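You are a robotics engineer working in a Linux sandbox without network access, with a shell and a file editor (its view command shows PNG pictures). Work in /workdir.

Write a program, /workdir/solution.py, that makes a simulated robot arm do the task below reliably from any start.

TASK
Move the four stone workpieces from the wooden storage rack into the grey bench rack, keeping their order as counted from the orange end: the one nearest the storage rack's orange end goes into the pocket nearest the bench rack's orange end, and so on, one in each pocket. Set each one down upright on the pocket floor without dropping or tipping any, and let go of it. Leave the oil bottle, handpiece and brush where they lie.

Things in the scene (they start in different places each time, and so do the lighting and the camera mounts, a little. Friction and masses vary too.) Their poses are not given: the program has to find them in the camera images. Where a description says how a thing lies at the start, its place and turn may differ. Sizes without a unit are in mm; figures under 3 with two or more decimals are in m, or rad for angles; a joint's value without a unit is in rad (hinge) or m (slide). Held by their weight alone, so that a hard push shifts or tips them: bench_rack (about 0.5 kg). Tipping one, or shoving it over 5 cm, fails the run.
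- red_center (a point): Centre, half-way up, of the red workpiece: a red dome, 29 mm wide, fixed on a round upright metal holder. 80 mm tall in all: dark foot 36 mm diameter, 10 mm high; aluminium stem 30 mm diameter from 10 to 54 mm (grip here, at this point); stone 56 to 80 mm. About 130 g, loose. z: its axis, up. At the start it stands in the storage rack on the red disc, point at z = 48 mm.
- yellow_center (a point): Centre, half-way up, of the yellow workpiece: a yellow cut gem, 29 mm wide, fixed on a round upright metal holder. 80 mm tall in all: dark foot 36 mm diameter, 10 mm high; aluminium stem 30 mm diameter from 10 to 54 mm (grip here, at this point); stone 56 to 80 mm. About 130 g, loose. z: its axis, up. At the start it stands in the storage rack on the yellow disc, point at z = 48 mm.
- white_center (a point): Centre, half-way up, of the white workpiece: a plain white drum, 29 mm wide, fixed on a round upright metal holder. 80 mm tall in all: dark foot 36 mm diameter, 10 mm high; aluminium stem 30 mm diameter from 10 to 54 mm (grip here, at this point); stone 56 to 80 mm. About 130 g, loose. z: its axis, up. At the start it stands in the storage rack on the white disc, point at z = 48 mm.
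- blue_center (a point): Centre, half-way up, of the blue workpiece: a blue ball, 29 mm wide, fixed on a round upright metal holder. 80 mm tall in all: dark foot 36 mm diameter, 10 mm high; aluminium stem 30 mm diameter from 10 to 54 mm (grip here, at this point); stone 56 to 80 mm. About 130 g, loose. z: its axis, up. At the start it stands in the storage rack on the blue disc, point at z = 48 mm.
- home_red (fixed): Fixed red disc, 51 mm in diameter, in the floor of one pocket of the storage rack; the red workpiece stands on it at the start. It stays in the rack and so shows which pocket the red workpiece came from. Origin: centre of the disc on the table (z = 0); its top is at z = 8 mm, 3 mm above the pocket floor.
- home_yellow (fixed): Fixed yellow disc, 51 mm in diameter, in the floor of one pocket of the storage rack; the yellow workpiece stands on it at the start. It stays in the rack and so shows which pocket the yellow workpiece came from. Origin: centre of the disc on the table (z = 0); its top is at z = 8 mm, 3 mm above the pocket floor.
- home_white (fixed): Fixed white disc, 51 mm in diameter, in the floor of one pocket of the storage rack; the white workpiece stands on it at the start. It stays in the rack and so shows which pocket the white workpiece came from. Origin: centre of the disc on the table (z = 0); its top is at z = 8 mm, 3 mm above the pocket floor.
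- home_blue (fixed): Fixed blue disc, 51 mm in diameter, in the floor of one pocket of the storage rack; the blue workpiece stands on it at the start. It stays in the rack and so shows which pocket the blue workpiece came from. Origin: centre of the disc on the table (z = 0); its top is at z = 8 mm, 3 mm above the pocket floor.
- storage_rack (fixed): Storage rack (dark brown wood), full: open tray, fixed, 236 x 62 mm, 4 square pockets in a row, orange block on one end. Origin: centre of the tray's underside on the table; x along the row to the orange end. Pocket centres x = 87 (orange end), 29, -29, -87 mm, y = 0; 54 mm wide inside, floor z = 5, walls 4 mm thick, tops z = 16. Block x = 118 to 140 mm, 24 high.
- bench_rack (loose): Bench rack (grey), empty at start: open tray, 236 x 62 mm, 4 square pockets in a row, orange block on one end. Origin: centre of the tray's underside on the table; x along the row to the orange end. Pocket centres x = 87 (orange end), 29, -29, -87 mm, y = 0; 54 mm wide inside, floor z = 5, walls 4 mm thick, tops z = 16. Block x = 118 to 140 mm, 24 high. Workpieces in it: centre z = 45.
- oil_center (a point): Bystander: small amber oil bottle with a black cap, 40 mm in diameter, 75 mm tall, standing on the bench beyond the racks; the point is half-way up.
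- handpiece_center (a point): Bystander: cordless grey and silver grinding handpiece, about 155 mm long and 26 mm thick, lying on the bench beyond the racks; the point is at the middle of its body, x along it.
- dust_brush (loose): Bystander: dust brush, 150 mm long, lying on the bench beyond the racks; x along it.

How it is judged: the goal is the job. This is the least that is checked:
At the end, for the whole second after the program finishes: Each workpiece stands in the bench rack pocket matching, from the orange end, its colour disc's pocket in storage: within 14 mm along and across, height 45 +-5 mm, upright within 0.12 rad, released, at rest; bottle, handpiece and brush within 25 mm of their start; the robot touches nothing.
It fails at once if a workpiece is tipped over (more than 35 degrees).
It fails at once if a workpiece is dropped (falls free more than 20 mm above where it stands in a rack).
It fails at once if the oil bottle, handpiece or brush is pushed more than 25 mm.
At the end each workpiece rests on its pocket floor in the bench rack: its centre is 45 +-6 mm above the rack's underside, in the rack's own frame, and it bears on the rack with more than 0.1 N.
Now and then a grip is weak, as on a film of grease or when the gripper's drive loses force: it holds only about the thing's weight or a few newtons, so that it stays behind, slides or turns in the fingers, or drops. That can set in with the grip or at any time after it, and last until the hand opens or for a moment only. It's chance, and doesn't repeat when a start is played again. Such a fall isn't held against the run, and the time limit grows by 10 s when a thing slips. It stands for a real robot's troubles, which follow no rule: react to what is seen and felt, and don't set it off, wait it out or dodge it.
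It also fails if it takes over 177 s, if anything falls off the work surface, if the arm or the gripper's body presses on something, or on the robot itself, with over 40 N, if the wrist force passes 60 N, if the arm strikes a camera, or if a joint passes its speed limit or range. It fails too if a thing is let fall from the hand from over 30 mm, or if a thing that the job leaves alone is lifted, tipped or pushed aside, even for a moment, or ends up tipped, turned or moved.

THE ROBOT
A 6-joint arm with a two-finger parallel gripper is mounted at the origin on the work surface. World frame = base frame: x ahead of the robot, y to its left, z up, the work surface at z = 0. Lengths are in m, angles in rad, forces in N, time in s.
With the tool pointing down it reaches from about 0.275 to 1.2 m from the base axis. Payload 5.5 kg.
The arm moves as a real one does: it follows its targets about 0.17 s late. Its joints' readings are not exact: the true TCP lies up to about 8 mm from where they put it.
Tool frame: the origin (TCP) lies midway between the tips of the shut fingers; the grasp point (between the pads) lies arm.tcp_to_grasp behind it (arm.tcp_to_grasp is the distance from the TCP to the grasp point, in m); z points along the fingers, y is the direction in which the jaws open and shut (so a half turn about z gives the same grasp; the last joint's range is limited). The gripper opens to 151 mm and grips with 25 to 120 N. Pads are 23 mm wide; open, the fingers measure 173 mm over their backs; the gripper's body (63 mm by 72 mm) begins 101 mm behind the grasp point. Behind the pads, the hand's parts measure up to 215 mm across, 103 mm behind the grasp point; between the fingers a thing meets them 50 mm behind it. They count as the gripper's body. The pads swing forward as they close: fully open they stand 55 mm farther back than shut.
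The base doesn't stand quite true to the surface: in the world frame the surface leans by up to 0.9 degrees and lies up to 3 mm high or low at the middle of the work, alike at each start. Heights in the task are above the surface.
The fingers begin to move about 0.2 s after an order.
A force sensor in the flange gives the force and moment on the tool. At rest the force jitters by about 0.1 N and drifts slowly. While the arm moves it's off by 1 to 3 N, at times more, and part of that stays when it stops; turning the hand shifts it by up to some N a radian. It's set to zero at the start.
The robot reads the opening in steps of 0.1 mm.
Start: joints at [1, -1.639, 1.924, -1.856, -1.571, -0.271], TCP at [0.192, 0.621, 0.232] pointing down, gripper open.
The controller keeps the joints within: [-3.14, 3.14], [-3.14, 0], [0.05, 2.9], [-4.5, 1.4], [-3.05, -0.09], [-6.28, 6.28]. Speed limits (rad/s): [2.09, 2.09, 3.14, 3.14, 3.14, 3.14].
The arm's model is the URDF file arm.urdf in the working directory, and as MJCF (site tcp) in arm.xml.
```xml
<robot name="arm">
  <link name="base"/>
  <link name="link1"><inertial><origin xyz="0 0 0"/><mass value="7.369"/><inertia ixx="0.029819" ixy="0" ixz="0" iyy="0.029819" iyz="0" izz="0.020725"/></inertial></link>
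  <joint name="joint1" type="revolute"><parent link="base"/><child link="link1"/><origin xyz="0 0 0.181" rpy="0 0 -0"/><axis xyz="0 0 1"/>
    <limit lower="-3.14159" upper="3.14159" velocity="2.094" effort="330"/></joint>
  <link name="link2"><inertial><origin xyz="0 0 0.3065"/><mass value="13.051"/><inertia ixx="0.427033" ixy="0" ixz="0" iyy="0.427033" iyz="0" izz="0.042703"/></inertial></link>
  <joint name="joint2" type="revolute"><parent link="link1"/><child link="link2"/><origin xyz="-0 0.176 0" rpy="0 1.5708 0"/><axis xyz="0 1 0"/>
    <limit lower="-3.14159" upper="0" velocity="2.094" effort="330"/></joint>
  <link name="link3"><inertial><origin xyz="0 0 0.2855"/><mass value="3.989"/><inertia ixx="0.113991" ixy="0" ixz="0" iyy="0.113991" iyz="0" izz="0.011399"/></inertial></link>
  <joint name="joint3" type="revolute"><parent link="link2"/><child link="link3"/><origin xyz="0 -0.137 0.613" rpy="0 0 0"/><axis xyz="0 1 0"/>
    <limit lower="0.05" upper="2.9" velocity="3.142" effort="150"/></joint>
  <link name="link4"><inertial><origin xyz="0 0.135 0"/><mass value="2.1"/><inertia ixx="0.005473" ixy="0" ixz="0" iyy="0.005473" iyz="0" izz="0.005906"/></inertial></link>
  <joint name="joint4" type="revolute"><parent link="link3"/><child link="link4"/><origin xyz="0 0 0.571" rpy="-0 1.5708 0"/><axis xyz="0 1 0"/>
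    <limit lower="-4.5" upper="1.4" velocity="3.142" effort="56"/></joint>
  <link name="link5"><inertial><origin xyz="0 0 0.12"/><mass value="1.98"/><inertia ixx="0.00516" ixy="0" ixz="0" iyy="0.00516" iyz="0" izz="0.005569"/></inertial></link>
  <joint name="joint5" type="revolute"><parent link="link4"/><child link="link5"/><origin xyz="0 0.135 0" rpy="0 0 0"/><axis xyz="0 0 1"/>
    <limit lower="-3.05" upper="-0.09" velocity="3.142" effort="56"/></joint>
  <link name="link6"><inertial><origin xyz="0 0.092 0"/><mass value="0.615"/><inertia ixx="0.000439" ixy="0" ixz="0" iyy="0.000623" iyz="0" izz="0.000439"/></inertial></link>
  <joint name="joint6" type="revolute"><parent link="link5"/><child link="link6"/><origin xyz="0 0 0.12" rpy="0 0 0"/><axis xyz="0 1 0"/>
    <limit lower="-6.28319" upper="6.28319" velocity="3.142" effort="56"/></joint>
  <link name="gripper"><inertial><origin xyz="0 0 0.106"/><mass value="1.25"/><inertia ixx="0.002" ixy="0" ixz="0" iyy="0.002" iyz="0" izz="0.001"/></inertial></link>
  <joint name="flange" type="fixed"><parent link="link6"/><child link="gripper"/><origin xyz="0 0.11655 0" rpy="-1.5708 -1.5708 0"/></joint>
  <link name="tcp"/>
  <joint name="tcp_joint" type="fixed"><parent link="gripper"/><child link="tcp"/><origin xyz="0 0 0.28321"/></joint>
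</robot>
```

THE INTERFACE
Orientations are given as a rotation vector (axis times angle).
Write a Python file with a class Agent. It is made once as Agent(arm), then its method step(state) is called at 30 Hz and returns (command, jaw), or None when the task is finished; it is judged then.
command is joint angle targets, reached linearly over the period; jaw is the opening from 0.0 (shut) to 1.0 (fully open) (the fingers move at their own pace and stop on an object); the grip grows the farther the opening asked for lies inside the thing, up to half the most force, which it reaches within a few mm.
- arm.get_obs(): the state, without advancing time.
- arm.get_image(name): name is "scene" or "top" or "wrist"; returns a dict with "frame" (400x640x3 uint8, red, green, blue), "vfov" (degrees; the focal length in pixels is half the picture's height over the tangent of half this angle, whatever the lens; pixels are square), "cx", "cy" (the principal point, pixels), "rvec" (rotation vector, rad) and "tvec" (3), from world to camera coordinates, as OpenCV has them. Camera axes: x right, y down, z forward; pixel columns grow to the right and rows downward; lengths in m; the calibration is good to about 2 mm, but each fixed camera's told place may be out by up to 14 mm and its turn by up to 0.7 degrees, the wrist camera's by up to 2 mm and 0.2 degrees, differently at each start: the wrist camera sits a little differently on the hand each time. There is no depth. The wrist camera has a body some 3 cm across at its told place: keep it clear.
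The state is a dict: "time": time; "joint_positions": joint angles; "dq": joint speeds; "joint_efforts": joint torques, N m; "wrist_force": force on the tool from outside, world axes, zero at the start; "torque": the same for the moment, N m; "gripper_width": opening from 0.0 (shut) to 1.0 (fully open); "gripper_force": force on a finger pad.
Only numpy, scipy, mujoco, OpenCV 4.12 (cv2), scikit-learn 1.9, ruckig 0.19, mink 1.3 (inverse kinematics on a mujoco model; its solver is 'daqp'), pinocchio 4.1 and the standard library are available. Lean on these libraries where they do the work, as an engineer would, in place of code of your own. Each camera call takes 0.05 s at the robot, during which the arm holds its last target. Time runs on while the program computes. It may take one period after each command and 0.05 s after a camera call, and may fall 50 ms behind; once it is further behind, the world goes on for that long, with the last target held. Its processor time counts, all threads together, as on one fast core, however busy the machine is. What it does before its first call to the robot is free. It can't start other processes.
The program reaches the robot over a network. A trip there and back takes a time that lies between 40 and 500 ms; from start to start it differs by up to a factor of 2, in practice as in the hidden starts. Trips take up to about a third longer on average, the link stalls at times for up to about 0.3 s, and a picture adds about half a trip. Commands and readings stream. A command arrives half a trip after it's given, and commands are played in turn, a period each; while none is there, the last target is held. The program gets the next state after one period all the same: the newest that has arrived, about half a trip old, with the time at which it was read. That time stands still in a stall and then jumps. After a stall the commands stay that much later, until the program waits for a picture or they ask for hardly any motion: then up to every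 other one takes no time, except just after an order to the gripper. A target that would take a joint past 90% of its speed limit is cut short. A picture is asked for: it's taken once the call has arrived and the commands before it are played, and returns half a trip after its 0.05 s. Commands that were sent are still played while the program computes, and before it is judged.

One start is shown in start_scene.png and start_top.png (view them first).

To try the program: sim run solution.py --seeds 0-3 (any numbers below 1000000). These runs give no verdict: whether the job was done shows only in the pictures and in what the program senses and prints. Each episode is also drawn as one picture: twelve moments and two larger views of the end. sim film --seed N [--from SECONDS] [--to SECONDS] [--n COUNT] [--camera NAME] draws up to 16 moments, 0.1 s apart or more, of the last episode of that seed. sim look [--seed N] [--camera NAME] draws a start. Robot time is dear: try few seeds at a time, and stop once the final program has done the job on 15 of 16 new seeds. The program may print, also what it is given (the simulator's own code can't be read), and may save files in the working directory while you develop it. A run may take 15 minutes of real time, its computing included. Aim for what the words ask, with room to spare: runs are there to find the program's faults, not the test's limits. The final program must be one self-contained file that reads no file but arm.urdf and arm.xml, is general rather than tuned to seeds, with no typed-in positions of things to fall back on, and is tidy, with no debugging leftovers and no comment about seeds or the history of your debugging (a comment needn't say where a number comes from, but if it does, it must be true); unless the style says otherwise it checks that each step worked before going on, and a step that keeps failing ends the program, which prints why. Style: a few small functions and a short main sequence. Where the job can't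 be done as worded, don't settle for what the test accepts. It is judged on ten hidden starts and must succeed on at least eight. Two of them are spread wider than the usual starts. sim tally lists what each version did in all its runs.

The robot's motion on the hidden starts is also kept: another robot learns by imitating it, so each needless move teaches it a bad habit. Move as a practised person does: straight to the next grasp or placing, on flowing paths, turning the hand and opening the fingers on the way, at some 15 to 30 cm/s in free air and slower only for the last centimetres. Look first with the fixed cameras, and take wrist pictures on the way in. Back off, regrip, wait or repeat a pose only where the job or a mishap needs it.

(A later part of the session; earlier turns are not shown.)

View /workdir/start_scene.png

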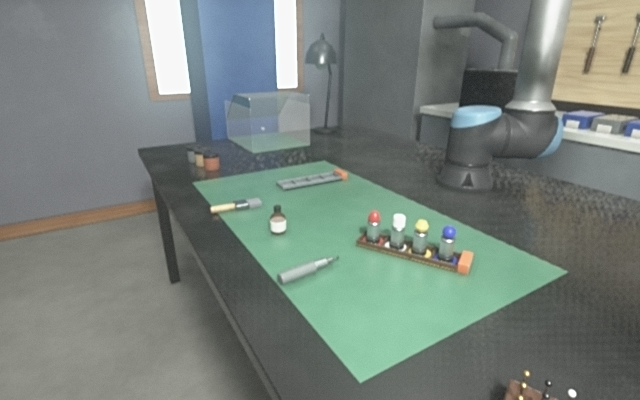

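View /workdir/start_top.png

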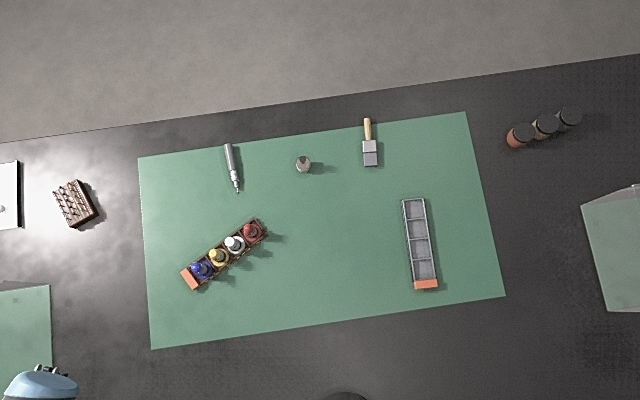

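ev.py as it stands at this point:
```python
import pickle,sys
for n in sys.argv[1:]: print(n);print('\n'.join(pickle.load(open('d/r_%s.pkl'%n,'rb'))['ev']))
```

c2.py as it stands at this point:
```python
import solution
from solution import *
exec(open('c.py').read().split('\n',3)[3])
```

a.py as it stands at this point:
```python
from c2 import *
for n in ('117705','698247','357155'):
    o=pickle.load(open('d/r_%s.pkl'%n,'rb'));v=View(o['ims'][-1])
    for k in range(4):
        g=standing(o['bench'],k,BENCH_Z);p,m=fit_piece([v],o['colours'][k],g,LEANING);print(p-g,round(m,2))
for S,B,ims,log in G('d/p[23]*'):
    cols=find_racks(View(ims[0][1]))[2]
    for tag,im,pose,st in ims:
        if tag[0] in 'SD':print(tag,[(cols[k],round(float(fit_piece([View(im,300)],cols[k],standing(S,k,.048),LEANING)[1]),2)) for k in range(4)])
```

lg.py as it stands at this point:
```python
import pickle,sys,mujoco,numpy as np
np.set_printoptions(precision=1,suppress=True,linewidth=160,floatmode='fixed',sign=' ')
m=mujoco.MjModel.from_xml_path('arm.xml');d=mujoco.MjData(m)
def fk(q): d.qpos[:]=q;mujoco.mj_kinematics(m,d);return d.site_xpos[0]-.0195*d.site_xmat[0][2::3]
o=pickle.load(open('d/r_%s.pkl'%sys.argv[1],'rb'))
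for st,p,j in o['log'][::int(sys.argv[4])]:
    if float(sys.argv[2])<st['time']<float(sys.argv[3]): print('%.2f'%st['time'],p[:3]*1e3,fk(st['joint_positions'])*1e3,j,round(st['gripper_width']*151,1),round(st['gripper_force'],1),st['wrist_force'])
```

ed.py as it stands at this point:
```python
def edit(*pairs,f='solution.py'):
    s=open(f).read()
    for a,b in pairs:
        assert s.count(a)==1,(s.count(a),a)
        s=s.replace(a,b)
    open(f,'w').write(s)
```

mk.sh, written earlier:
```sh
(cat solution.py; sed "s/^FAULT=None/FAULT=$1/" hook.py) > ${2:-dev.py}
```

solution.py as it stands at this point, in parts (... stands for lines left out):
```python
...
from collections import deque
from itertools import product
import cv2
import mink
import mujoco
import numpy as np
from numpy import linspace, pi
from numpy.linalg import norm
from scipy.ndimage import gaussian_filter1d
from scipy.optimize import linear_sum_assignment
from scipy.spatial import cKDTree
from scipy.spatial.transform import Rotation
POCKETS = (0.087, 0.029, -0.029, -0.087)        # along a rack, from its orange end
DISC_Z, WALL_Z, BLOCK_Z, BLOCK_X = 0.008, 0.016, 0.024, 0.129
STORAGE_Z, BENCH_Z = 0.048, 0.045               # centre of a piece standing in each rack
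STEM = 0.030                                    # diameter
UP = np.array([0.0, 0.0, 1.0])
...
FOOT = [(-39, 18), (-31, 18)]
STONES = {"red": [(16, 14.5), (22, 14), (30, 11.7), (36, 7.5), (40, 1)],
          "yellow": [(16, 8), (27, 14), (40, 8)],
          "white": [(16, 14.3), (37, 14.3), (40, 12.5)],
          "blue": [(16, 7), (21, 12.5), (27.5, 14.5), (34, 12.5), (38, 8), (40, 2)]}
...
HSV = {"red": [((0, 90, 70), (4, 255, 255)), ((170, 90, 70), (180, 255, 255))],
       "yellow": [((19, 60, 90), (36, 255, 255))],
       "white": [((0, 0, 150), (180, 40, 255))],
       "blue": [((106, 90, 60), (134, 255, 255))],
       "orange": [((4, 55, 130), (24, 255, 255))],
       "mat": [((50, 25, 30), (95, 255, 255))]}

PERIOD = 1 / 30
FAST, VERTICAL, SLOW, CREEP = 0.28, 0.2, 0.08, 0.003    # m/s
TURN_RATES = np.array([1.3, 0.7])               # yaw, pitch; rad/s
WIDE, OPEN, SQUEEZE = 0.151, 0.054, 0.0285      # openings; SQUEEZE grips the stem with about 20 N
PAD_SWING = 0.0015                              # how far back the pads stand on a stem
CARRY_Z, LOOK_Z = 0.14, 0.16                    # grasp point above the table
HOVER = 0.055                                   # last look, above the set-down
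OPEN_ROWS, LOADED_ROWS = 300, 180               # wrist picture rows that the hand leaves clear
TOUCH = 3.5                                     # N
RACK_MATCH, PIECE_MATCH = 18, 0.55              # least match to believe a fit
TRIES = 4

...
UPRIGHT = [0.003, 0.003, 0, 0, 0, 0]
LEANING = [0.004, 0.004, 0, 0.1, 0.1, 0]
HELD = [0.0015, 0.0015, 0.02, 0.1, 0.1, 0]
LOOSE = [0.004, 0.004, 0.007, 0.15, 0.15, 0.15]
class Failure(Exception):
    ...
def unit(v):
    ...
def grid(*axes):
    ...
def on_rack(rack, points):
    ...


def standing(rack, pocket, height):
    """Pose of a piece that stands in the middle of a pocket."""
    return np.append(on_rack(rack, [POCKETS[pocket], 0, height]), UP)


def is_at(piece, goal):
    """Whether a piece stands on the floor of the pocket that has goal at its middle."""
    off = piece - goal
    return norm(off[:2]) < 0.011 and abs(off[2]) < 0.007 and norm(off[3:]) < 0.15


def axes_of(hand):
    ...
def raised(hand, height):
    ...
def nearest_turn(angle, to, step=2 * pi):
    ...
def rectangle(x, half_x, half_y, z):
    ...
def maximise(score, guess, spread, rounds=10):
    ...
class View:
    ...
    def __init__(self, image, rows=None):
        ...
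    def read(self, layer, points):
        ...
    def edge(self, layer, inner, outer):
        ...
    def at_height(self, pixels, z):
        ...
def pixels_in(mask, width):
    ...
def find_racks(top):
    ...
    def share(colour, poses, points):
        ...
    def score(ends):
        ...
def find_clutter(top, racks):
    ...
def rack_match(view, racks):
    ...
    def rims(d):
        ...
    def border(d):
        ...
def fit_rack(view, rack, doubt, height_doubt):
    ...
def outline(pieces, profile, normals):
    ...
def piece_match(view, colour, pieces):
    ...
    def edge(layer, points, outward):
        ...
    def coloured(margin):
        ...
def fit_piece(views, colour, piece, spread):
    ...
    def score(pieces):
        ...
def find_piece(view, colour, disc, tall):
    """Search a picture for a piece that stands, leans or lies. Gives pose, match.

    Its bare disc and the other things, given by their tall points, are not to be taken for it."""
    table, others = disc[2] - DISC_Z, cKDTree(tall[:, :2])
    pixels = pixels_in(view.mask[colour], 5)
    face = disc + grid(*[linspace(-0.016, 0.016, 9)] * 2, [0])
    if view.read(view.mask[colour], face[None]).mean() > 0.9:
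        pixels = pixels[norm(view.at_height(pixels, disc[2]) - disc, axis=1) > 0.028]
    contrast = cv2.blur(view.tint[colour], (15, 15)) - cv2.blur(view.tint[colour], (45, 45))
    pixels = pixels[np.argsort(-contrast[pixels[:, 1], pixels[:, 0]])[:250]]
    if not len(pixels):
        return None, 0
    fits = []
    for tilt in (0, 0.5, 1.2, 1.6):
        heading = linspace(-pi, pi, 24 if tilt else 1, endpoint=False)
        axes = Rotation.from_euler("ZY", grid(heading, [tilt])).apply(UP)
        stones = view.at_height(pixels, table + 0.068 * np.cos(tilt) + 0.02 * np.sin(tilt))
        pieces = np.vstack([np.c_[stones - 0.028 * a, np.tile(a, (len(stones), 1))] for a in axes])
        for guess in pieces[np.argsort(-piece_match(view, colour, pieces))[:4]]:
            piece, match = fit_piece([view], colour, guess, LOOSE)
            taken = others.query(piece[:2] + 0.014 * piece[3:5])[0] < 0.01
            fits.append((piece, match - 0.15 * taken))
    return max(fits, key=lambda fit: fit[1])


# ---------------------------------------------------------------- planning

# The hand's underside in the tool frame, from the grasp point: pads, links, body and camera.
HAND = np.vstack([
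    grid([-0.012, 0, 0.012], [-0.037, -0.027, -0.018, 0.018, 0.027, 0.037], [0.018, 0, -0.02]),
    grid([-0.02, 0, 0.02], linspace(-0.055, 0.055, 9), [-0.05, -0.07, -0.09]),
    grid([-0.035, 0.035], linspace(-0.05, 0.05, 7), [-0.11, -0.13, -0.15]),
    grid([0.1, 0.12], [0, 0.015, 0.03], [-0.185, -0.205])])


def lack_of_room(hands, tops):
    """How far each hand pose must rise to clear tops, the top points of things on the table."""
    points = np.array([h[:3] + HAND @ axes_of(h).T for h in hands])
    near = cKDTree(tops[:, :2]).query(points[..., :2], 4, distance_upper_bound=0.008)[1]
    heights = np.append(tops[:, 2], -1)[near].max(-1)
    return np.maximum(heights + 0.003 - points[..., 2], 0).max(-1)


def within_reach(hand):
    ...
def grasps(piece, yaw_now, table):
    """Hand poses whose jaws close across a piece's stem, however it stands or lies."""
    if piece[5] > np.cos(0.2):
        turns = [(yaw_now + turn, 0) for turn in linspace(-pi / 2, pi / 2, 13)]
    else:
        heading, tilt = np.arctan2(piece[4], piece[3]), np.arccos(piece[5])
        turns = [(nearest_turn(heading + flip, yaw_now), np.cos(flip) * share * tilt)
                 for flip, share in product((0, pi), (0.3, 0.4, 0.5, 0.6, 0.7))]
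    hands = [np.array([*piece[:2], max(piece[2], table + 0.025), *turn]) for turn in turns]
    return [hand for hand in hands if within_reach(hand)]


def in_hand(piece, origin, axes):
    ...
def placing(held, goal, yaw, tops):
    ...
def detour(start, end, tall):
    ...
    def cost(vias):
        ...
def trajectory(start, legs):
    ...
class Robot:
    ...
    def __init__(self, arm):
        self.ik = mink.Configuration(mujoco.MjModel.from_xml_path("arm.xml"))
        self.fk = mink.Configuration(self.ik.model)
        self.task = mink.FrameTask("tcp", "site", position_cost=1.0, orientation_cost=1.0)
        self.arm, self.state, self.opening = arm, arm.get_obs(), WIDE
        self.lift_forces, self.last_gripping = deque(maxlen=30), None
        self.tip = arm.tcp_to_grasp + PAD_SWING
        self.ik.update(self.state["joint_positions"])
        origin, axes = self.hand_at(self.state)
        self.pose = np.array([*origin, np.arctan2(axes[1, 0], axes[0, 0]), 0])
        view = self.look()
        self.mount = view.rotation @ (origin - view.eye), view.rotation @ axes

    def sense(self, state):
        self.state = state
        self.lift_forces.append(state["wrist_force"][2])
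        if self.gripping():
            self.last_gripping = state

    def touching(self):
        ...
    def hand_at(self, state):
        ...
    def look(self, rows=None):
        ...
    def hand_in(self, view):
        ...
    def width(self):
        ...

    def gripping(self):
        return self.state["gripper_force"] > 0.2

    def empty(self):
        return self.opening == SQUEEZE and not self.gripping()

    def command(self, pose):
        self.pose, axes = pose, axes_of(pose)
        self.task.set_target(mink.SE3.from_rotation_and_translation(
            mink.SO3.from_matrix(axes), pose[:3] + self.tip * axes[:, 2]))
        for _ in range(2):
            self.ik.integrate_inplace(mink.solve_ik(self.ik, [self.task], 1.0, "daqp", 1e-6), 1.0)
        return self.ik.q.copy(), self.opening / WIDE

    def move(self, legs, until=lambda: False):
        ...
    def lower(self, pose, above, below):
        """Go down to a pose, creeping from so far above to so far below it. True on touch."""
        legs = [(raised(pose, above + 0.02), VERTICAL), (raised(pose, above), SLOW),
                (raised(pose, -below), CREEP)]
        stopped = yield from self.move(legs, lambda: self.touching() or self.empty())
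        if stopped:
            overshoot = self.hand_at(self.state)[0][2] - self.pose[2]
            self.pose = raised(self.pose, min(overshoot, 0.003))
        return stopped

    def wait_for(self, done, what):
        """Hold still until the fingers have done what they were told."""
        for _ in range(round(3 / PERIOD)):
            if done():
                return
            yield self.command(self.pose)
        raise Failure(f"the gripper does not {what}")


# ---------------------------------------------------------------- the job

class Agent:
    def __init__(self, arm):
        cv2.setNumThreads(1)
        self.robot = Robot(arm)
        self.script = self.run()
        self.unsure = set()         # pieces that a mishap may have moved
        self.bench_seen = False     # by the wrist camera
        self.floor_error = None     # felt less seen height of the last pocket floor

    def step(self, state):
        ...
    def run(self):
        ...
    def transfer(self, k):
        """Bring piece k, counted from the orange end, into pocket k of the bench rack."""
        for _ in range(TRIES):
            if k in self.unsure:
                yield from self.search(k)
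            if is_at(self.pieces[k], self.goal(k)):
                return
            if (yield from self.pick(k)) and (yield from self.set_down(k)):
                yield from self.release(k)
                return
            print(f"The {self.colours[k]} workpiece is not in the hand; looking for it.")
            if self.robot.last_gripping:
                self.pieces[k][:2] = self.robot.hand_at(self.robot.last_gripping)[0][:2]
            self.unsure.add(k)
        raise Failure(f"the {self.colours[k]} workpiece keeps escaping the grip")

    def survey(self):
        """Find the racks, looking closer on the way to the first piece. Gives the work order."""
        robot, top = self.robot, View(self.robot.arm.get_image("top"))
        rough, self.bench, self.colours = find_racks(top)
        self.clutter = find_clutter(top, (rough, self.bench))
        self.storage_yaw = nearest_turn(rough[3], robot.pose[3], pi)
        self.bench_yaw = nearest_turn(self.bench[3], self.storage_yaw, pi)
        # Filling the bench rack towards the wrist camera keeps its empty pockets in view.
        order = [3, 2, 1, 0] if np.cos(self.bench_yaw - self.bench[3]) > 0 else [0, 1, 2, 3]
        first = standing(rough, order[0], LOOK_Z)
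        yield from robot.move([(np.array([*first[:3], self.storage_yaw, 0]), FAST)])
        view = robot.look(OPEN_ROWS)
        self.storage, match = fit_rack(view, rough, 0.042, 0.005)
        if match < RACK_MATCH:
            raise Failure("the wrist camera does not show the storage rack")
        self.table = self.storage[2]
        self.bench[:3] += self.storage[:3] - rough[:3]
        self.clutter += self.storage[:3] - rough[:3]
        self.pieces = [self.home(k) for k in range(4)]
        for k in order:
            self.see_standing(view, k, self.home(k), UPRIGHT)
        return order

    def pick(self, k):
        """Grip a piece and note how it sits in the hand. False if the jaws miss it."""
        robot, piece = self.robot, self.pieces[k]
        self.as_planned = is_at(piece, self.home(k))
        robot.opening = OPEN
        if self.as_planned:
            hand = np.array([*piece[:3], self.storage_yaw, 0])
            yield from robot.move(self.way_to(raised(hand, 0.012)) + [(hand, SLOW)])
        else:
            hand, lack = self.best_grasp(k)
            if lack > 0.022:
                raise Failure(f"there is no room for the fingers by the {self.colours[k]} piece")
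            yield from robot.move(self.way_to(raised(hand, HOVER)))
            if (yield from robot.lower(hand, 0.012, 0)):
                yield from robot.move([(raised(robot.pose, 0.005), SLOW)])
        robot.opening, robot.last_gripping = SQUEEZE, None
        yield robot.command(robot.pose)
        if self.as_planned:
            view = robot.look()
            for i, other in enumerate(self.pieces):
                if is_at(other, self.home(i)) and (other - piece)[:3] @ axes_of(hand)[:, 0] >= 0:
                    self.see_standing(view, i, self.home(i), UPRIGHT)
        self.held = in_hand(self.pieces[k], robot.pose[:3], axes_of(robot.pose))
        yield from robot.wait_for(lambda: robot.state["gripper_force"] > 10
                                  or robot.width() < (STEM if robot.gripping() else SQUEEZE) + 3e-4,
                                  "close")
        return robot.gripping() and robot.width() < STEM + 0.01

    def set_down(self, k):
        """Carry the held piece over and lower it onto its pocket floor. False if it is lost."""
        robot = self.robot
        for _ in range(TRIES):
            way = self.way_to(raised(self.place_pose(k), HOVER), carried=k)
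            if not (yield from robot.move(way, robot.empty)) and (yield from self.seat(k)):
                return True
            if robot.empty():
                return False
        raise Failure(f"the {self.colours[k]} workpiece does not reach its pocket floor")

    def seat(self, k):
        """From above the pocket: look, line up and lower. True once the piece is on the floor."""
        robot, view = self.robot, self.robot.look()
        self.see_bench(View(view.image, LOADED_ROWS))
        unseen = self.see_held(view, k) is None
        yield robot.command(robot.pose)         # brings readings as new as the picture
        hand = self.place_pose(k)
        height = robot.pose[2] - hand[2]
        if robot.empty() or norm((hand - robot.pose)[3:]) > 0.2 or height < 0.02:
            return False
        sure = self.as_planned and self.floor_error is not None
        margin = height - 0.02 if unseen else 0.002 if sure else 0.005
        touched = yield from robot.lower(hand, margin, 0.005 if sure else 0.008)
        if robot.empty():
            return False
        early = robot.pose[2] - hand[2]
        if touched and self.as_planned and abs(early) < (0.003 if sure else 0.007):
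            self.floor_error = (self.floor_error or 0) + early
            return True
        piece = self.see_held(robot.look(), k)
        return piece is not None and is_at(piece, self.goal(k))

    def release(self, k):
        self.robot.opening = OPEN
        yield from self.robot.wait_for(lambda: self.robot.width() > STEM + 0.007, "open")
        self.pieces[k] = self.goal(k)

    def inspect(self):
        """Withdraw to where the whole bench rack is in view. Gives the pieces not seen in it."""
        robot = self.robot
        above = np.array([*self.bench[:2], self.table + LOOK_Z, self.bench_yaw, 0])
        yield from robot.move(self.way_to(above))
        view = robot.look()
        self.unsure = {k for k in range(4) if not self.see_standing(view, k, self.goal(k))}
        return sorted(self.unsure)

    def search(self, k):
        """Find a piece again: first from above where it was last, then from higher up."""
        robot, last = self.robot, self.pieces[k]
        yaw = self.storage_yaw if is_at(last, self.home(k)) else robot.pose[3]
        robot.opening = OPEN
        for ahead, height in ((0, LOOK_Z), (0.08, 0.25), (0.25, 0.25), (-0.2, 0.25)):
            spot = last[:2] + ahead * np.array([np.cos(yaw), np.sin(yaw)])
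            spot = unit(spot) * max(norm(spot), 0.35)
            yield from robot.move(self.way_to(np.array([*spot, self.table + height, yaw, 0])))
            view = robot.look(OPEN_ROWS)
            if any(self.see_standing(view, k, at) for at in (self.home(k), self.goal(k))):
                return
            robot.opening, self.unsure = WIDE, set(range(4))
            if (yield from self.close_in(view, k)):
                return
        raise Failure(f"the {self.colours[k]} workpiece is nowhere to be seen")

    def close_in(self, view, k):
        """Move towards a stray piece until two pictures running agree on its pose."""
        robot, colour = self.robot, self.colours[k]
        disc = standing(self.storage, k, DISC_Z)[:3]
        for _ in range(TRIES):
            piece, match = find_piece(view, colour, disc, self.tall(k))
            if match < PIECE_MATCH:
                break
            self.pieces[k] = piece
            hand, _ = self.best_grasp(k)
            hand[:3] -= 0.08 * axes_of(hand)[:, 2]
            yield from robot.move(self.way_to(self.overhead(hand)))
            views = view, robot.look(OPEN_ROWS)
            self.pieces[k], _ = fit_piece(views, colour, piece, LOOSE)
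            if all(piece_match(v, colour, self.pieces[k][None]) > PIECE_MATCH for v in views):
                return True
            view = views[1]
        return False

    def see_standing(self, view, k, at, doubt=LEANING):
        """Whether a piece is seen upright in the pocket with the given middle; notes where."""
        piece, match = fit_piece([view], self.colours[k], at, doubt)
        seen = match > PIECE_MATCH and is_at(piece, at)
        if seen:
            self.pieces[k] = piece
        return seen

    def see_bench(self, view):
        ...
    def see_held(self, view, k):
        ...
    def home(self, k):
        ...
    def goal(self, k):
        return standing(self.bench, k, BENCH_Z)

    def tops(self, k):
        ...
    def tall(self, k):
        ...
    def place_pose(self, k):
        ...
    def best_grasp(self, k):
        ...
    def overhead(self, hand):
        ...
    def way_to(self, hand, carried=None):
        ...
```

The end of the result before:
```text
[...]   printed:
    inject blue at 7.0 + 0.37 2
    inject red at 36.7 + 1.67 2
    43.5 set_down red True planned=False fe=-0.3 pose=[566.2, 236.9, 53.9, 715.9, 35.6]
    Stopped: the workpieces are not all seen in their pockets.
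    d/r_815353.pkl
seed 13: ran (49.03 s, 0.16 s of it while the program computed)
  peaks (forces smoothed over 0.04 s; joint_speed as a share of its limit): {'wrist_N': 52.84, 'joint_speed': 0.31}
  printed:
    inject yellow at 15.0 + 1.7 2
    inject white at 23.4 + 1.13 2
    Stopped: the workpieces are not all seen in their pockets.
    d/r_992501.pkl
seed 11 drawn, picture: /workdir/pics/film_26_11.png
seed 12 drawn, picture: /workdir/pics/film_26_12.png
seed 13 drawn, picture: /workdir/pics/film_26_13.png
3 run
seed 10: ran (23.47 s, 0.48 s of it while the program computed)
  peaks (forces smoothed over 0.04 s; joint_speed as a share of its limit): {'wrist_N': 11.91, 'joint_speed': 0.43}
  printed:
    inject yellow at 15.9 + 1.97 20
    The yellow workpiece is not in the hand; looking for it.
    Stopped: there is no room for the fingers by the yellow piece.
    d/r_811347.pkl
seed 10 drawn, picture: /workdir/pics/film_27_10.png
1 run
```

```bash
cd /workdir; python ev.py 129124 | tail -6; python ev.py 815353 | tail -6; python ev.py 992501 | head -42; python ev.py 811347 | tail -5; cat > a.py <<'E'
from c2 import *
T=[]
for n in ('129124','815353','992501','357155'):
    o=pickle.load(open('d/r_%s.pkl'%n,'rb'));v=View(o['ims'][-1])
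    for k in range(4):
        g=standing(o['bench'],k,BENCH_Z);p,m=fit_piece([v],o['colours'][k],g,LEANING);T.append(draw(o['ims'][-1],o['colours'][k],p,3,55))
o=pickle.load(open('d/r_811347.pkl','rb'))
for i in(-2,-1):T.append(draw(o['ims'][i],'yellow',o['pieces'][o['colours'].index('yellow')],3,55))
sheet(T,4)
E
python a.py
```

View /workdir/m.png

```text
51.5 im18 fit_piece ('yellow', 'L', [0.0, 0.0, -0.0, 0.0, -0.0, -0.0], 0.1)
51.5 im18 fit_piece ('yellow', 'L', [1.6, 1.9, -0.0, -84.1, -48.5, -4.7], 0.7)
52.6 im19 fit_piece ('yellow', 'L', [1.8, -3.7, -0.0, -31.5, 191.9, -19.1], 0.59)
52.6 im19 fit_piece ('white', 'L', [3.4, 2.0, 0.0, -67.8, -20.4, -2.5], 0.82)
52.6 im19 fit_piece ('red', 'L', [3.5, 2.0, -0.0, -100.1, -96.6, -9.7], 0.73)
52.6 im19 fit_piece ('blue', 'L', [1.0, 6.7, 0.0, 34.2, -188.2, -18.5], 0.7)
55.8 im20 fit_piece ('red', 'L', [0.0, 0.0, -0.0, 0.0, -0.0, -0.0], 0.1)
55.8 im20 fit_piece ('red', 'L', [1.5, 1.9, 0.0, -71.7, -64.7, -4.7], 0.78)
57.1 im21 fit_piece ('blue', 'L', [-5.2, -5.4, 0.0, 107.2, 174.6, -21.2], 0.62)
57.1 im21 fit_piece ('white', 'L', [-0.2, -0.3, -0.0, -7.3, 16.5, -0.2], 0.88)
57.1 im21 fit_piece ('yellow', 'L', [0.2, 0.2, -0.0, 4.1, 6.2, -0.0], 0.78)
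57.1 im21 fit_piece ('red', 'L', [2.6, 2.7, -0.0, -132.0, -87.7, -12.6], 0.73)
992501
3.4 im2 fit_rack ([-5.5, -9.7, 1.8, 7.6], 35)
3.4 im2 fit_piece ('red', 'U', [-0.6, 1.8, 0.0, 0.0, 0.0, -0.0], 0.65)
3.4 im2 fit_piece ('yellow', 'U', [-0.7, 0.4, 0.0, 0.0, 0.0, -0.0], 0.81)
3.4 im2 fit_piece ('white', 'U', [-2.9, -4.6, 0.0, 0.0, 0.0, -0.0], 0.11)
3.4 im2 fit_piece ('blue', 'U', [0.0, 0.0, 0.0, 0.0, 0.0, -0.0], 0.1)
5.0 im3 fit_piece ('red', 'U', [-1.0, 1.7, 0.0, 0.0, 0.0, -0.0], 0.79)
7.9 im4 fit_rack ([-2.8, 3.2, 1.1, 9.5], 42)
7.9 im4 fit_piece ('red', 'H', [0.7, 1.4, 1.1, -20.2, -3.2, -0.2], 0.8)
7.9 im4 fit_piece ('red', 'H', [1.1, 1.2, 30.0, -17.8, -6.1, -0.2], 0.78)
11.0 set_down red True planned=True fe=0.1 pose=[608.0, 267.0, 48.0, 3162.6, 0.0]
14.3 im5 fit_piece ('yellow', 'U', [-1.7, -0.1, 0.0, 0.0, 0.0, -0.0], 0.83)
17.3 im6 fit_rack ([-0.1, 0.5, -0.0, -1.4], 40)
17.3 im6 fit_piece ('yellow', 'H', [-0.7, 1.6, -1.1, -41.2, 2.5, -0.8], 0.71)
17.3 im6 fit_piece ('yellow', 'H', [0.7, 1.2, 24.3, -10.8, 11.9, -0.1], 0.7)
18.9 im7 fit_piece ('yellow', 'H', [0.1, 1.2, -4.2, -10.9, 21.2, -0.3], 0.7)
18.9 im7 fit_piece ('yellow', 'H', [0.1, 1.2, 25.6, -10.2, 21.8, -0.3], 0.69)
18.9 set_down yellow True planned=True fe=0.1 pose=[549.6, 265.6, 51.4, 3162.6, 0.0]
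22.6 im8 fit_piece ('white', 'U', [-4.6, -2.1, 0.0, 0.0, 0.0, -0.0], 0.83)
25.8 im9 fit_rack ([-0.2, -0.2, 0.0, -7.6], 36)
25.8 im9 fit_piece ('white', 'H', [0.5, 1.5, -2.7, -16.5, 10.8, -0.2], 0.66)
25.8 im9 fit_piece ('white', 'H', [0.5, 1.5, 27.1, -16.1, 10.8, -0.2], 0.65)
27.6 set_down white True planned=True fe=3.0 pose=[490.0, 264.0, 50.9, 3162.6, 0.0]
31.2 im10 fit_piece ('blue', 'U', [-0.4, 0.1, 0.0, 0.0, 0.0, -0.0], 0.83)
34.4 im11 fit_rack ([-0.2, -0.1, 0.0, -6.4], 15)
34.4 im11 fit_piece ('blue', 'H', [0.5, 1.4, 1.4, -24.2, 8.6, -0.3], 0.76)
34.4 im11 fit_piece ('blue', 'H', [0.6, 1.4, 31.1, -23.1, 8.0, -0.3], 0.75)
38.0 im12 fit_piece ('blue', 'H', [0.7, 1.4, 1.1, -16.2, 0.2, -0.1], 0.71)
38.0 im12 fit_piece ('blue', 'H', [0.8, 1.4, 30.7, -18.2, 2.1, -0.2], 0.71)
38.0 set_down blue True planned=True fe=3.0 pose=[433.9, 262.8, 45.9, 3162.6, 0.0]
40.1 im13 fit_piece ('blue', 'L', [-4.7, -2.7, 0.0, 99.2, 183.7, -22.0], 0.69)
40.1 im13 fit_piece ('white', 'L', [0.8, 1.9, -0.0, -13.7, 1.6, -0.1], 0.74)
40.1 im13 fit_piece ('yellow', 'L', [0.1, 1.7, -0.0, 29.2, 54.4, -1.9], 0.73)
40.1 im13 fit_piece ('red', 'L', [4.5, 2.4, 0.0, -114.9, 46.8, -7.7], 0.6)
41.4 im14 fit_piece ('blue', 'L', [0.0, 0.0, -0.0, 0.0, -0.0, -0.0], 0.1)
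41.4 im14 fit_piece ('blue', 'L', [-0.8, 1.7, -0.0, 0.9, 21.6, -0.2], 0.71)
42.6 im15 fit_piece ('blue', 'L', [-4.7, -2.8, -0.0, 102.9, 179.6, -21.7], 0.68)
42.6 im15 fit_piece ('white', 'L', [0.6, 1.9, -0.0, -7.9, 5.7, -0.0], 0.74)
42.6 im15 fit_piece ('yellow', 'L', [0.1, 1.7, -0.0, 34.4, 55.3, -2.1], 0.73)
42.6 im15 fit_piece ('red', 'L', [4.4, 2.4, 0.0, -110.6, 47.5, -7.3], 0.62)
43.8 im16 fit_piece ('blue', 'L', [0.0, 0.0, -0.0, 0.0, -0.0, -0.0], 0.1)
43.8 im16 fit_piece ('blue', 'L', [-1.1, 2.0, -0.0, -0.7, 13.3, -0.1], 0.71)
18.5 set_down yellow False planned=True fe=0.2 pose=[496.3, -261.8, 101.6, 2150.7, 0.0]
19.4 im6 fit_piece ('yellow', 'L', [0.0, 0.0, -0.0, 0.0, -0.0, -0.0], 0.1)
19.4 im6 fit_piece ('yellow', 'L', [-1.4, 6.2, -0.0, -194.1, -149.7, -30.5], 0.24)
19.4 im6 find_piece ('yellow', [488.0, -286.3, 32.3, -762.2, -550.5, 340.6], 0.65)
21.8 im7 fit_piece ('yellow', 'L', [-0.9, -2.1, -4.5, -5.0, 31.4, 36.1], 0.62)
```

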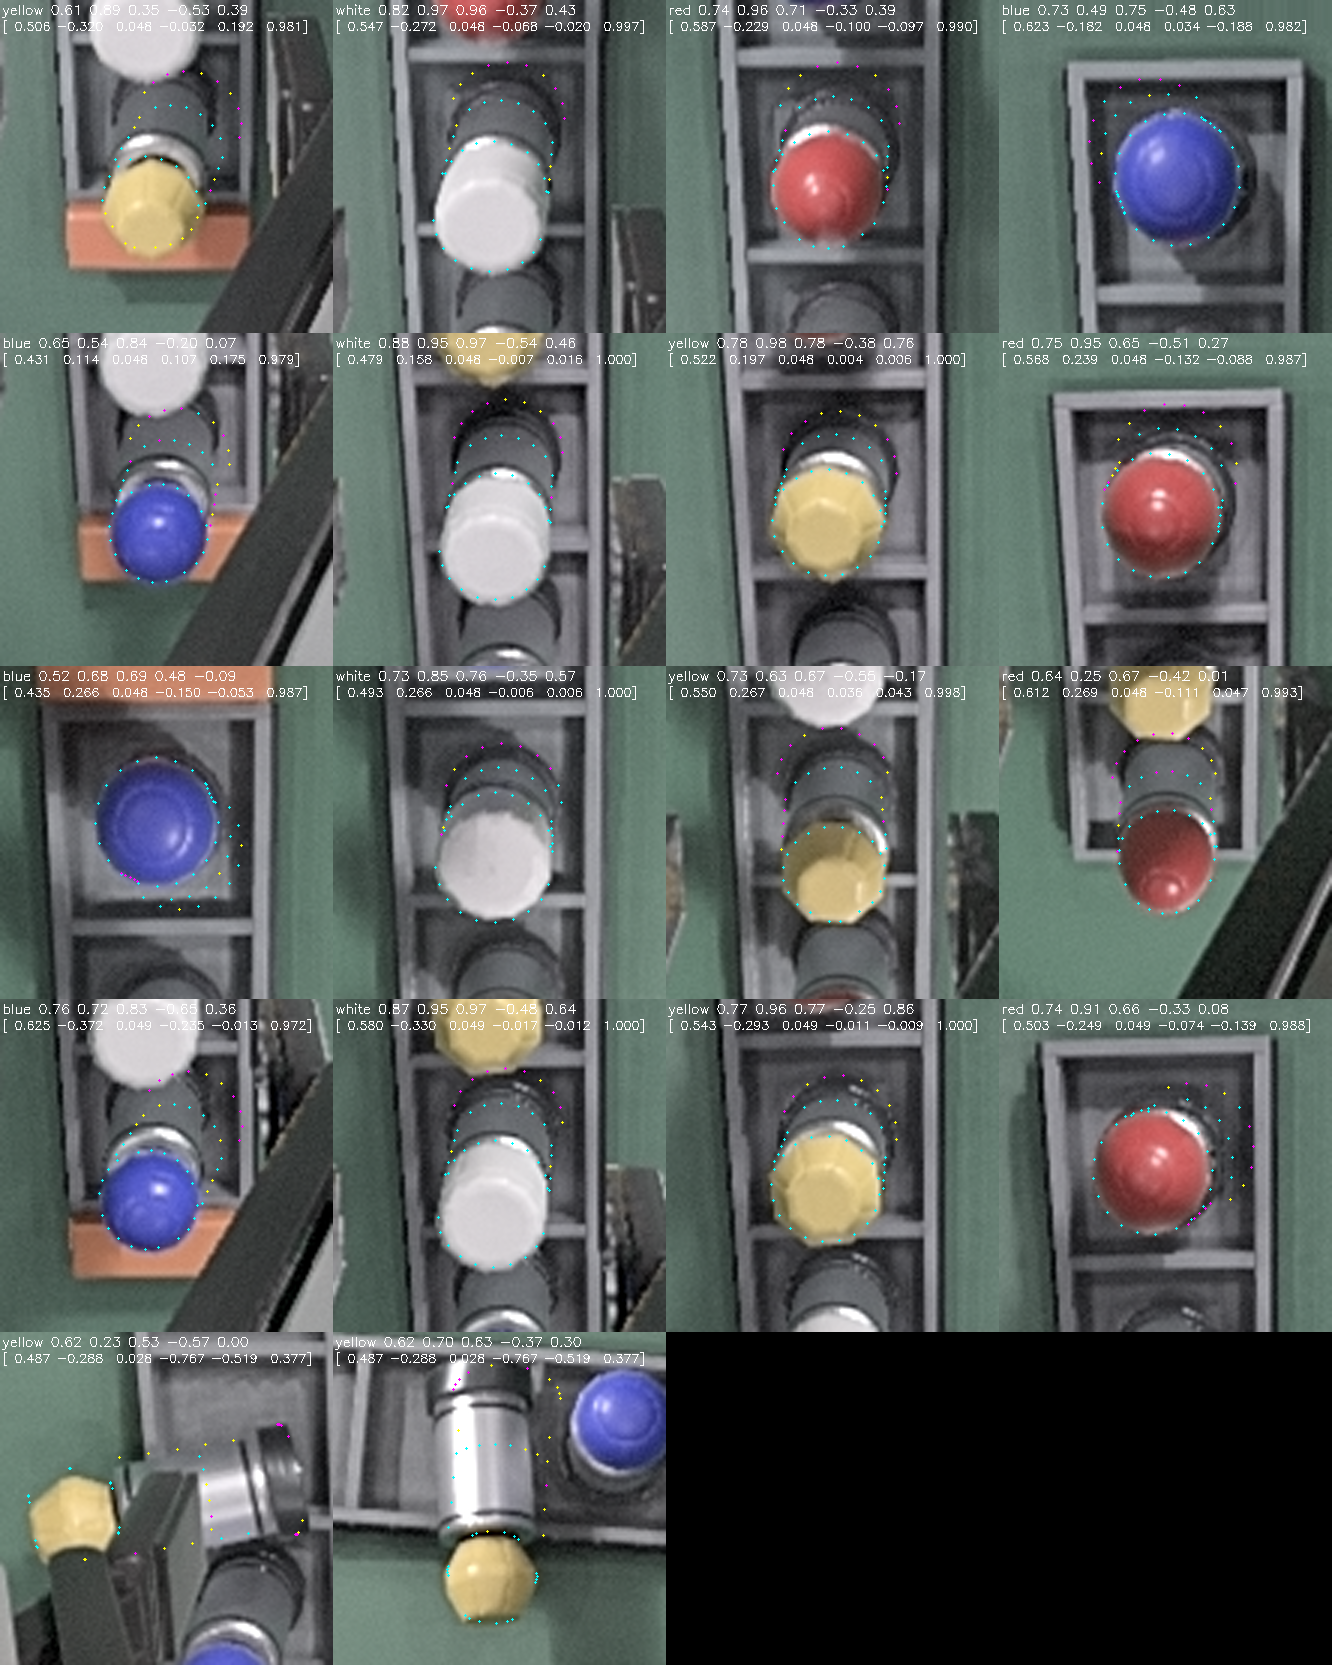

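```bash
cd /workdir; cat > gr.py <<'E'
import pickle,sys,numpy as np
for n in sys.argv[1:]:
    o=pickle.load(open('d/r_%s.pkl'%n,'rb'));L=o['log']
    F=np.array([l[0]['gripper_force'] for l in L]);W=np.array([l[0]['wrist_force'] for l in L]);t=np.array([l[0]['time'] for l in L]);J=np.array([l[2]<.03 for l in L])
    for a,b in zip(np.where(J[1:]&~J[:-1])[0],np.where(~J[1:]&J[:-1])[0]):
        i=a+np.argmax(F[a:b]>5);w=np.linalg.norm(W[a:b+20],axis=1)
        print(n,'t %.1f-%.1f'%(t[a],t[b]),'F',F[[i,i+2,i+5,i+10,i+25,max(b-25,0),b-8]].round(1),'peak %.0f at %.1f'%(w.max(),t[a+w.argmax()]),'z %.1f'%(L[b][1][2]*1e3))
E
python gr.py 117705 698247 129124 815353 992501; python lg.py 992501 18.4 19.9 2; cat > a.py <<'E'
from c2 import *
for S,B,ims,log in G('d/p[23]*'):
    cols=find_racks(View(ims[0][1]))[2]
    for tag,im,pose,st in ims:
        v=View(im,300)
        if tag[0] in 'SD':print(tag,*['%6s %.2f/%.2f'%(cols[k],fit_piece([v],cols[k],standing(S,k,.048),UPRIGHT)[1],v.read(v.mask[cols[k]],(standing(S,k,.008)[:3]+grid(*[linspace(-0.016, 0.016, 9)] * 2, [0]))[None]).mean()) for k in range(4)])
E
python a.py
```

```text
117705 t 5.1-10.9 F [18.2 19.4 19.4 19.2 19.2 19.2 19.2] peak 11 at 11.2 z 51.9
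117705 t 14.2-19.3 F [18.  19.3 19.3 19.3 19.1 19.1 19.1] peak 12 at 19.6 z 51.9
117705 t 22.6-24.4 F [14.  19.  18.9 18.8  0.1 18.9  0. ] peak 13 at 23.3 z 148.6
117705 t 26.5-31.4 F [19.  19.  19.  18.8 18.8 18.8 18.8] peak 12 at 31.7 z 52.1
117705 t 35.6-40.6 F [18.7 18.9 18.9 18.9 18.7 18.7 18.7] peak 13 at 40.9 z 52.0
698247 t 5.8-12.4 F [19.  20.2 20.2 20.  20.  20.  20. ] peak 22 at 12.8 z 45.9
698247 t 15.8-21.4 F [19.7 20.2 20.2 19.9 19.9 19.9 19.9] peak 11 at 21.7 z 46.3
698247 t 25.1-30.9 F [15.2 20.2 20.2 20.1 20.  20.  20. ] peak 15 at 25.6 z 45.6
698247 t 35.0-41.2 F [19.1 20.3 20.3 20.1 20.1 20.1 20.1] peak 13 at 41.5 z 45.2
129124 t 4.5-11.5 F [19.6 20.7 20.7 20.5 20.5 20.5 20.5] peak 13 at 11.8 z 45.5
129124 t 15.3-22.9 F [15.8 21.  21.  20.9 20.8 17.3 17.3] peak 17 at 23.5 z 55.3
129124 t 26.9-34.2 F [ 7.4 21.  21.  20.9 20.9 17.4 17.4] peak 14 at 34.7 z 55.8
129124 t 38.0-43.9 F [18.6 21.  21.  20.9 20.9 20.9 20.9] peak 12 at 44.1 z 44.3
815353 t 6.3-12.5 F [15.4 20.3 20.3 20.3 20.  18.7 18.7] peak 17 at 12.9 z 48.5
815353 t 15.8-22.3 F [ 9.1 20.3 20.3 20.3 20.  20.  20. ] peak 24 at 23.2 z 45.3
815353 t 26.1-32.6 F [15.4 20.4 20.4 20.4 20.1 20.1 20.1] peak 20 at 33.2 z 45.5
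815353 t 36.0-43.5 F [15.5 20.5 20.4 20.5 20.2 18.1 18.1] peak 20 at 44.2 z 52.3
992501 t 4.9-11.0 F [15.3 20.5 20.5 20.3 20.2 20.2 20.2] peak 15 at 5.6 z 46.7
992501 t 14.2-18.8 F [18.1 20.5 20.5 20.4 20.3 18.1 18.1] peak 52 at 19.5 z 48.4
992501 t 22.6-27.5 F [19.5 20.7 20.7 20.6 20.4 18.5 18.5] peak 36 at 27.9 z 48.2
992501 t 31.1-38.0 F [19.5 20.6 20.6 20.5 20.4 20.4 20.4] peak 7 at 32.0 z 45.9
18.50 [ 549.6  265.6   49.5] [ 549.8  265.5   79.5] 0.0285 29.0 18.1 [ 4.7 -3.7 -1.1]
18.56 [ 549.6  265.6   49.2] [ 549.7  265.6   73.4] 0.0285 29.0 18.1 [ 3.8 -3.6 -1.3]
18.63 [ 549.6  265.6   49.0] [ 549.5  265.6   66.1] 0.0285 29.0 18.1 [ 4.4 -3.3 -0.9]
18.71 [ 549.6  265.6   48.8] [ 549.4  265.6   60.1] 0.0285 29.0 18.1 [ 4.2 -3.2 -1.8]
18.77 [ 549.6  265.6   48.6] [ 549.4  265.6   56.0] 0.0285 29.0 18.1 [ 3.8 -3.1 -1.3]
18.82 [ 549.6  265.6   48.4] [ 549.4  265.6   54.1] 0.0285 29.0 18.1 [ 3.8 -3.1 -0.8]
19.35 [ 549.6  265.6   51.4] [ 552.4  266.1   51.6] 0.054 29.0 23.8 [-7.3 -5.9 50.7]
19.40 [ 549.6  265.6   51.4] [ 552.4  266.2   51.6] 0.054 29.0 23.9 [-7.1 -5.4 50.8]
19.48 [ 549.6  265.6   51.4] [ 552.5  266.2   51.5] 0.054 29.0 23.9 [-7.5 -5.5 51.4]
19.55 [ 549.6  265.6   51.4] [ 552.5  266.1   51.6] 0.054 29.0 23.9 [-6.6 -5.1 49.4]
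19.62 [ 549.6  265.6   51.4] [ 552.1  266.1   51.9] 0.054 29.0 20.7 [ 6.7 -1.8 19.3]
19.69 [ 549.6  265.6   51.4] [ 551.5  266.0   52.0] 0.054 29.0 19.8 [ 6.4 -2.8 11.3]
19.76 [ 549.6  265.6   51.4] [ 550.3  265.8   51.5] 0.054 35.4 0.0 [ 4.1 -3.1 -0.1]
19.80 [ 549.6  265.6   51.5] [ 549.8  265.7   51.3] 0.054 42.1 0.0 [ 3.8 -3.9  0.2]
19.88 [ 549.6  265.6   52.2] [ 549.6  265.6   51.3] 0.054 53.5 0.0 [ 4.1 -3.5  0.7]
S    red 0.56/0.50 yellow 0.63/0.80  white 0.47/0.41   blue 0.10/0.00
S    red 0.10/0.89 yellow 0.68/0.48  white 0.79/0.71   blue 0.48/0.68
S    red 0.14/1.00 yellow 0.03/0.88  white 0.73/0.50   blue 0.61/0.69
S    red 0.12/0.15 yellow 0.01/0.99  white 0.24/0.90   blue 0.69/0.43
S  white 0.78/0.30 yellow 0.74/0.27   blue 0.32/0.10    red 0.13/0.00
S  white 0.10/0.00 yellow 0.59/0.84   blue 0.66/0.59    red 0.68/0.46
S  white 0.45/0.96 yellow 0.78/0.45   blue 0.71/0.14    red 0.41/0.11
S  white 0.31/0.96 yellow 0.29/1.00   blue 0.73/0.41    red 0.73/0.24
S  white 0.10/0.00 yellow 0.26/0.99   blue 0.31/1.00    red 0.67/0.48
S    red 0.64/0.53 yellow 0.74/0.72   blue 0.44/0.82  white 0.10/0.00
D0    red 0.36/1.00 yellow 0.84/0.70   blue 0.78/0.29  white 0.83/0.26
D0    red 0.27/1.00 yellow 0.83/0.62   blue 0.80/0.35  white 0.86/0.32
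S    red 0.20/0.91 yellow 0.75/0.57   blue 0.65/0.70  white 0.74/0.66
D1    red 0.14/0.99 yellow -0.07/1.00   blue 0.32/0.24  white 0.84/0.57
D1    red 0.10/0.99 yellow 0.04/1.00   blue 0.79/0.21  white 0.60/0.49
S    red 0.20/1.00 yellow 0.24/0.95   blue 0.80/0.40  white 0.88/0.80
D2    red 0.10/0.00 yellow 0.10/0.00   blue 0.10/0.00  white 0.10/0.00
D2    red 0.10/0.00 yellow 0.10/0.00   blue 0.10/0.00  white 0.10/0.00
S    red 0.12/0.00 yellow -0.03/1.00   blue 0.21/0.72  white 0.85/0.58
D3    red 0.22/1.00 yellow 0.27/1.00   blue 0.35/1.00  white 0.15/1.00
D3    red 0.12/1.00 yellow -0.02/0.99   blue 0.28/1.00  white 0.32/1.00
```

```bash
cd /workdir; python - <<'E'
from ed import edit
s=open('solution.py').read()
def between(a,b): return s[s.index(a):s.index(b)]
edit(
('''WIDE, OPEN, SQUEEZE = 0.151, 0.054, 0.0285      # openings; SQUEEZE grips the stem with about 20 N
''','''WIDE, OPEN, NARROW = 0.151, 0.054, 0.044        # openings: to look, to grasp, in tight places
SQUEEZE = 0.0289    # about 15 N on a stem, so that it slides before the wrist is overloaded
'''),
('CARRY_Z, LOOK_Z = 0.14, 0.16                    #','CARRY_Z, LOOK_Z, SURVEY_Z = 0.14, 0.16, 0.2     #'),
('''TRIES = 4
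''','''SHALLOWEST = 0.02                               # most that a grasp may be raised and still hold
TRIES = 4
'''),
('standing(rough, order[0], LOOK_Z)','standing(rough, order[0], SURVEY_Z)'),
('''        view = robot.look(OPEN_ROWS)
        self.storage, match = fit_rack(view, rough''','''        view = robot.look()
        self.storage, match = fit_rack(View(view.image, OPEN_ROWS), rough'''),
('[-0.037, -0.027, -0.018, 0.018, 0.027, 0.037]','[-0.031, -0.025, -0.018, 0.018, 0.025, 0.031]'),
('distance_upper_bound=0.008','distance_upper_bound=0.007'),
('''        self.lift_forces, self.last_gripping = deque(maxlen=30), None
''','''        self.lift_forces = deque(maxlen=30)
        self.grip_states = []       # those of the latest grip in which the pads felt something
'''),
('self.last_gripping = state','self.grip_states.append(state)'),
('''    def command(self''','''    def slid(self):
        """Whether the pad force has fallen, as it does when a stem slides towards the tips."""
        forces = [state["gripper_force"] for state in self.grip_states]
        return forces[-1] < 0.96 * np.median(forces[:12])

    def command(self'''),
('''            self.pose = raised(self.pose, min(overshoot, 0.003))
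''','''            yield self.command(raised(self.pose, min(overshoot, 0.004)))
'''),
('''        raise Failure(f"the gripper does not {what}")
''','''        raise Failure(f"the gripper does not {what}")

    def closed(self):
        """Whether the jaws have come to a stop: on a stem, on nothing, or on something else."""
        stop = STEM if self.gripping() else SQUEEZE
        return self.width() < stop + 0.0003 or self.state["gripper_force"] > 10
'''),
(between('        yield from robot.wait_for(lambda: robot.state["gripper_force"] > 10','        return robot.gripping() and'),'''        yield from robot.wait_for(robot.closed, "close")
'''),
('''            if self.robot.last_gripping:
                self.pieces[k][:2] = self.robot.hand_at(self.robot.last_gripping)[0][:2]''','''            if self.robot.grip_states:
                self.pieces[k][:2] = self.robot.hand_at(self.robot.grip_states[-1])[0][:2]'''),
('robot.opening, robot.last_gripping = SQUEEZE, None','robot.opening, robot.grip_states = SQUEEZE, []'),
('''        robot.opening = OPEN
        if self.as_planned:''','''        robot.opening = OPEN if self.as_planned else NARROW
        if self.as_planned:'''),
('if lack > 0.022','if lack > SHALLOWEST'),
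(between('        sure = self.as_planned and','        if robot.empty():\n            return False\n        early'),'''        self.as_planned &= not (unseen or robot.slid())
        margin = 0.008 if not self.as_planned else 0.005 if self.floor_error is None else 0.002
        touched = yield from robot.lower(hand, height - 0.02 if unseen else margin, 0.008)
'''),
('abs(early) < (0.003 if sure else 0.007)','abs(early) < margin + 0.002'),
('''        self.robot.opening = OPEN
''','''        self.robot.opening = OPEN if self.as_planned else NARROW
'''),
('self.see_standing(view, k, self.home(k), UPRIGHT)','self.see_standing(view, k, self.home(k))'),
('self.see_standing(view, i, self.home(i), UPRIGHT)','self.see_standing(view, i, self.home(i))'),
('doubt=LEANING','doubt=UPRIGHT'),
('''            if any(self.see_standing(view, k, at) for at in (self.home(k), self.goal(k))):
''','''            if (self.see_standing(view, k, self.home(k))
                    or self.see_standing(view, k, standing(self.bench, k, BENCH_Z), LEANING)):
'''),
('''            if all(piece_match(v, colour, self.pieces[k][None]) > PIECE_MATCH for v in views):''','''            matches = [piece_match(v, colour, self.pieces[k][None])[0] for v in views]
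            _, alone = fit_piece(views[1:], colour, self.pieces[k], LOOSE)
            if min(matches) > PIECE_MATCH and matches[1] > alone - 0.08:'''),
('''                yield from self.search(k)
''','''                yield from self.search(k)
                yield from self.make_room(k)
'''),
('''    def see_standing''','''    def make_room(self, k):
        """Move to the other rack any standing piece that keeps the fingers from a fallen one."""
        gaps = [norm((other - self.pieces[k])[:2]) for other in self.pieces]
        for i in np.argsort(gaps):
            if (gaps[i] < 0.09 and upright(self.pieces[i]) and not upright(self.pieces[k])
                    and self.best_grasp(k)[1] > SHALLOWEST):
                self.going_back = i if is_at(self.pieces[i], self.goal(i)) else None
                yield from self.transfer(i)
                self.going_back = None
                yield from self.search(k)

    def see_standing'''),
('''        return standing(self.bench, k, BENCH_Z)
''','''        return self.home(k) if k == self.going_back else standing(self.bench, k, BENCH_Z)
'''),
('''        self.bench_seen = False ''','''        self.going_back = None      # a piece being put back in storage to make room
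        self.bench_seen = False '''),
('if piece[5] > np.cos(0.2):','if upright(piece):'),
('def is_at(','''def upright(piece):
    return piece[5] > np.cos(0.2)


def is_at('''),
)
E
sh mk.sh "(3,(0.3,2.8),[2,3,3],2)" inject.py; sim run inject.py --seeds 13-14;  sh mk.sh "(2,(0.9,2.2),[20],0)" inject.py; sim run inject.py --seeds 9-10
```

```text
seed 13: ran (45.73 s, 0.12 s of it while the program computed)
  peaks (forces smoothed over 0.04 s; joint_speed as a share of its limit): {'wrist_N': 17.11, 'joint_speed': 0.31}
  printed:
    inject red at 5.7 + 0.7 3
    11.8 set_down red True planned=False fe=None pose=[606.3, 266.7, 76.1, 3162.6, -17.3]
    inject yellow at 15.9 + 1.5 3
    22.7 set_down yellow True planned=False fe=None pose=[549.2, 265.2, 74.2, 3162.6, -18.7]
    inject white at 27.2 + 0.77 3
    Stopped: the white workpiece does not reach its pocket floor.
    d/r_449819.pkl
seed 14: ran (76.37 s, 0.92 s of it while the program computed)
  peaks (forces smoothed over 0.04 s; joint_speed as a share of its limit): {'wrist_N': 39.23, 'joint_speed': 0.42}
  printed:
    inject red at 6.9 + 1.93 3
    The red workpiece is not in the hand; looking for it.
    39.5 set_down red True planned=False fe=None pose=[576.0, 169.8, 37.5, 1362.6, -249.1]
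    inject white at 44.8 + 2.63 2
    48.9 set_down white True planned=False fe=None pose=[593.3, 231.8, 54.2, 1362.6, 0.0]
    inject yellow at 54.3 + 1.77 2
    59.9 set_down yellow True planned=False fe=None pose=[602.4, 288.4, 59.4, 1362.6, -21.5]
    All four workpieces stand in the bench rack.
    d/r_953991.pkl
seed 13 drawn, picture: /workdir/pics/film_29_13.png
seed 14 drawn, picture: /workdir/pics/film_29_14.png
2 run
seed 9: ran (120.87 s, 5.4 s of it while the program computed)
  peaks (forces smoothed over 0.04 s; joint_speed as a share of its limit): {'wrist_N': 26.63, 'joint_speed': 0.84}
  printed:
    inject white at 16.8 + 1.67 20
    The white workpiece is not in the hand; looking for it.
    51.5 set_down white True planned=False fe=-0.1 pose=[545.1, 222.9, 37.7, 1054.3, -1007.2]
    inject yellow at 67.0 + 1.37 20
    The yellow workpiece is not in the hand; looking for it.
    The yellow workpiece is not in the hand; looking for it.
    93.0 set_down blue True planned=False fe=-0.9 pose=[575.6, -126.6, 53.4, 2625.1, 9.0]
    Stopped: the white workpiece lies where it cannot be stood up.
    d/r_656965.pkl
seed 10: stopped at 28.09 s: the force at the wrist passed 60 N (28.09 s, 1.24 s of it while the program computed)
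  peaks (forces smoothed over 0.04 s; joint_speed as a share of its limit): {'wrist_N': 64.52, 'joint_speed': 0.6}
  printed:
    inject yellow at 17.2 + 1.97 20
    The yellow workpiece is not in the hand; looking for it.
seed 9 drawn, picture: /workdir/pics/film_31_9.png
seed 10 drawn, picture: /workdir/pics/film_31_10.png
2 run
```

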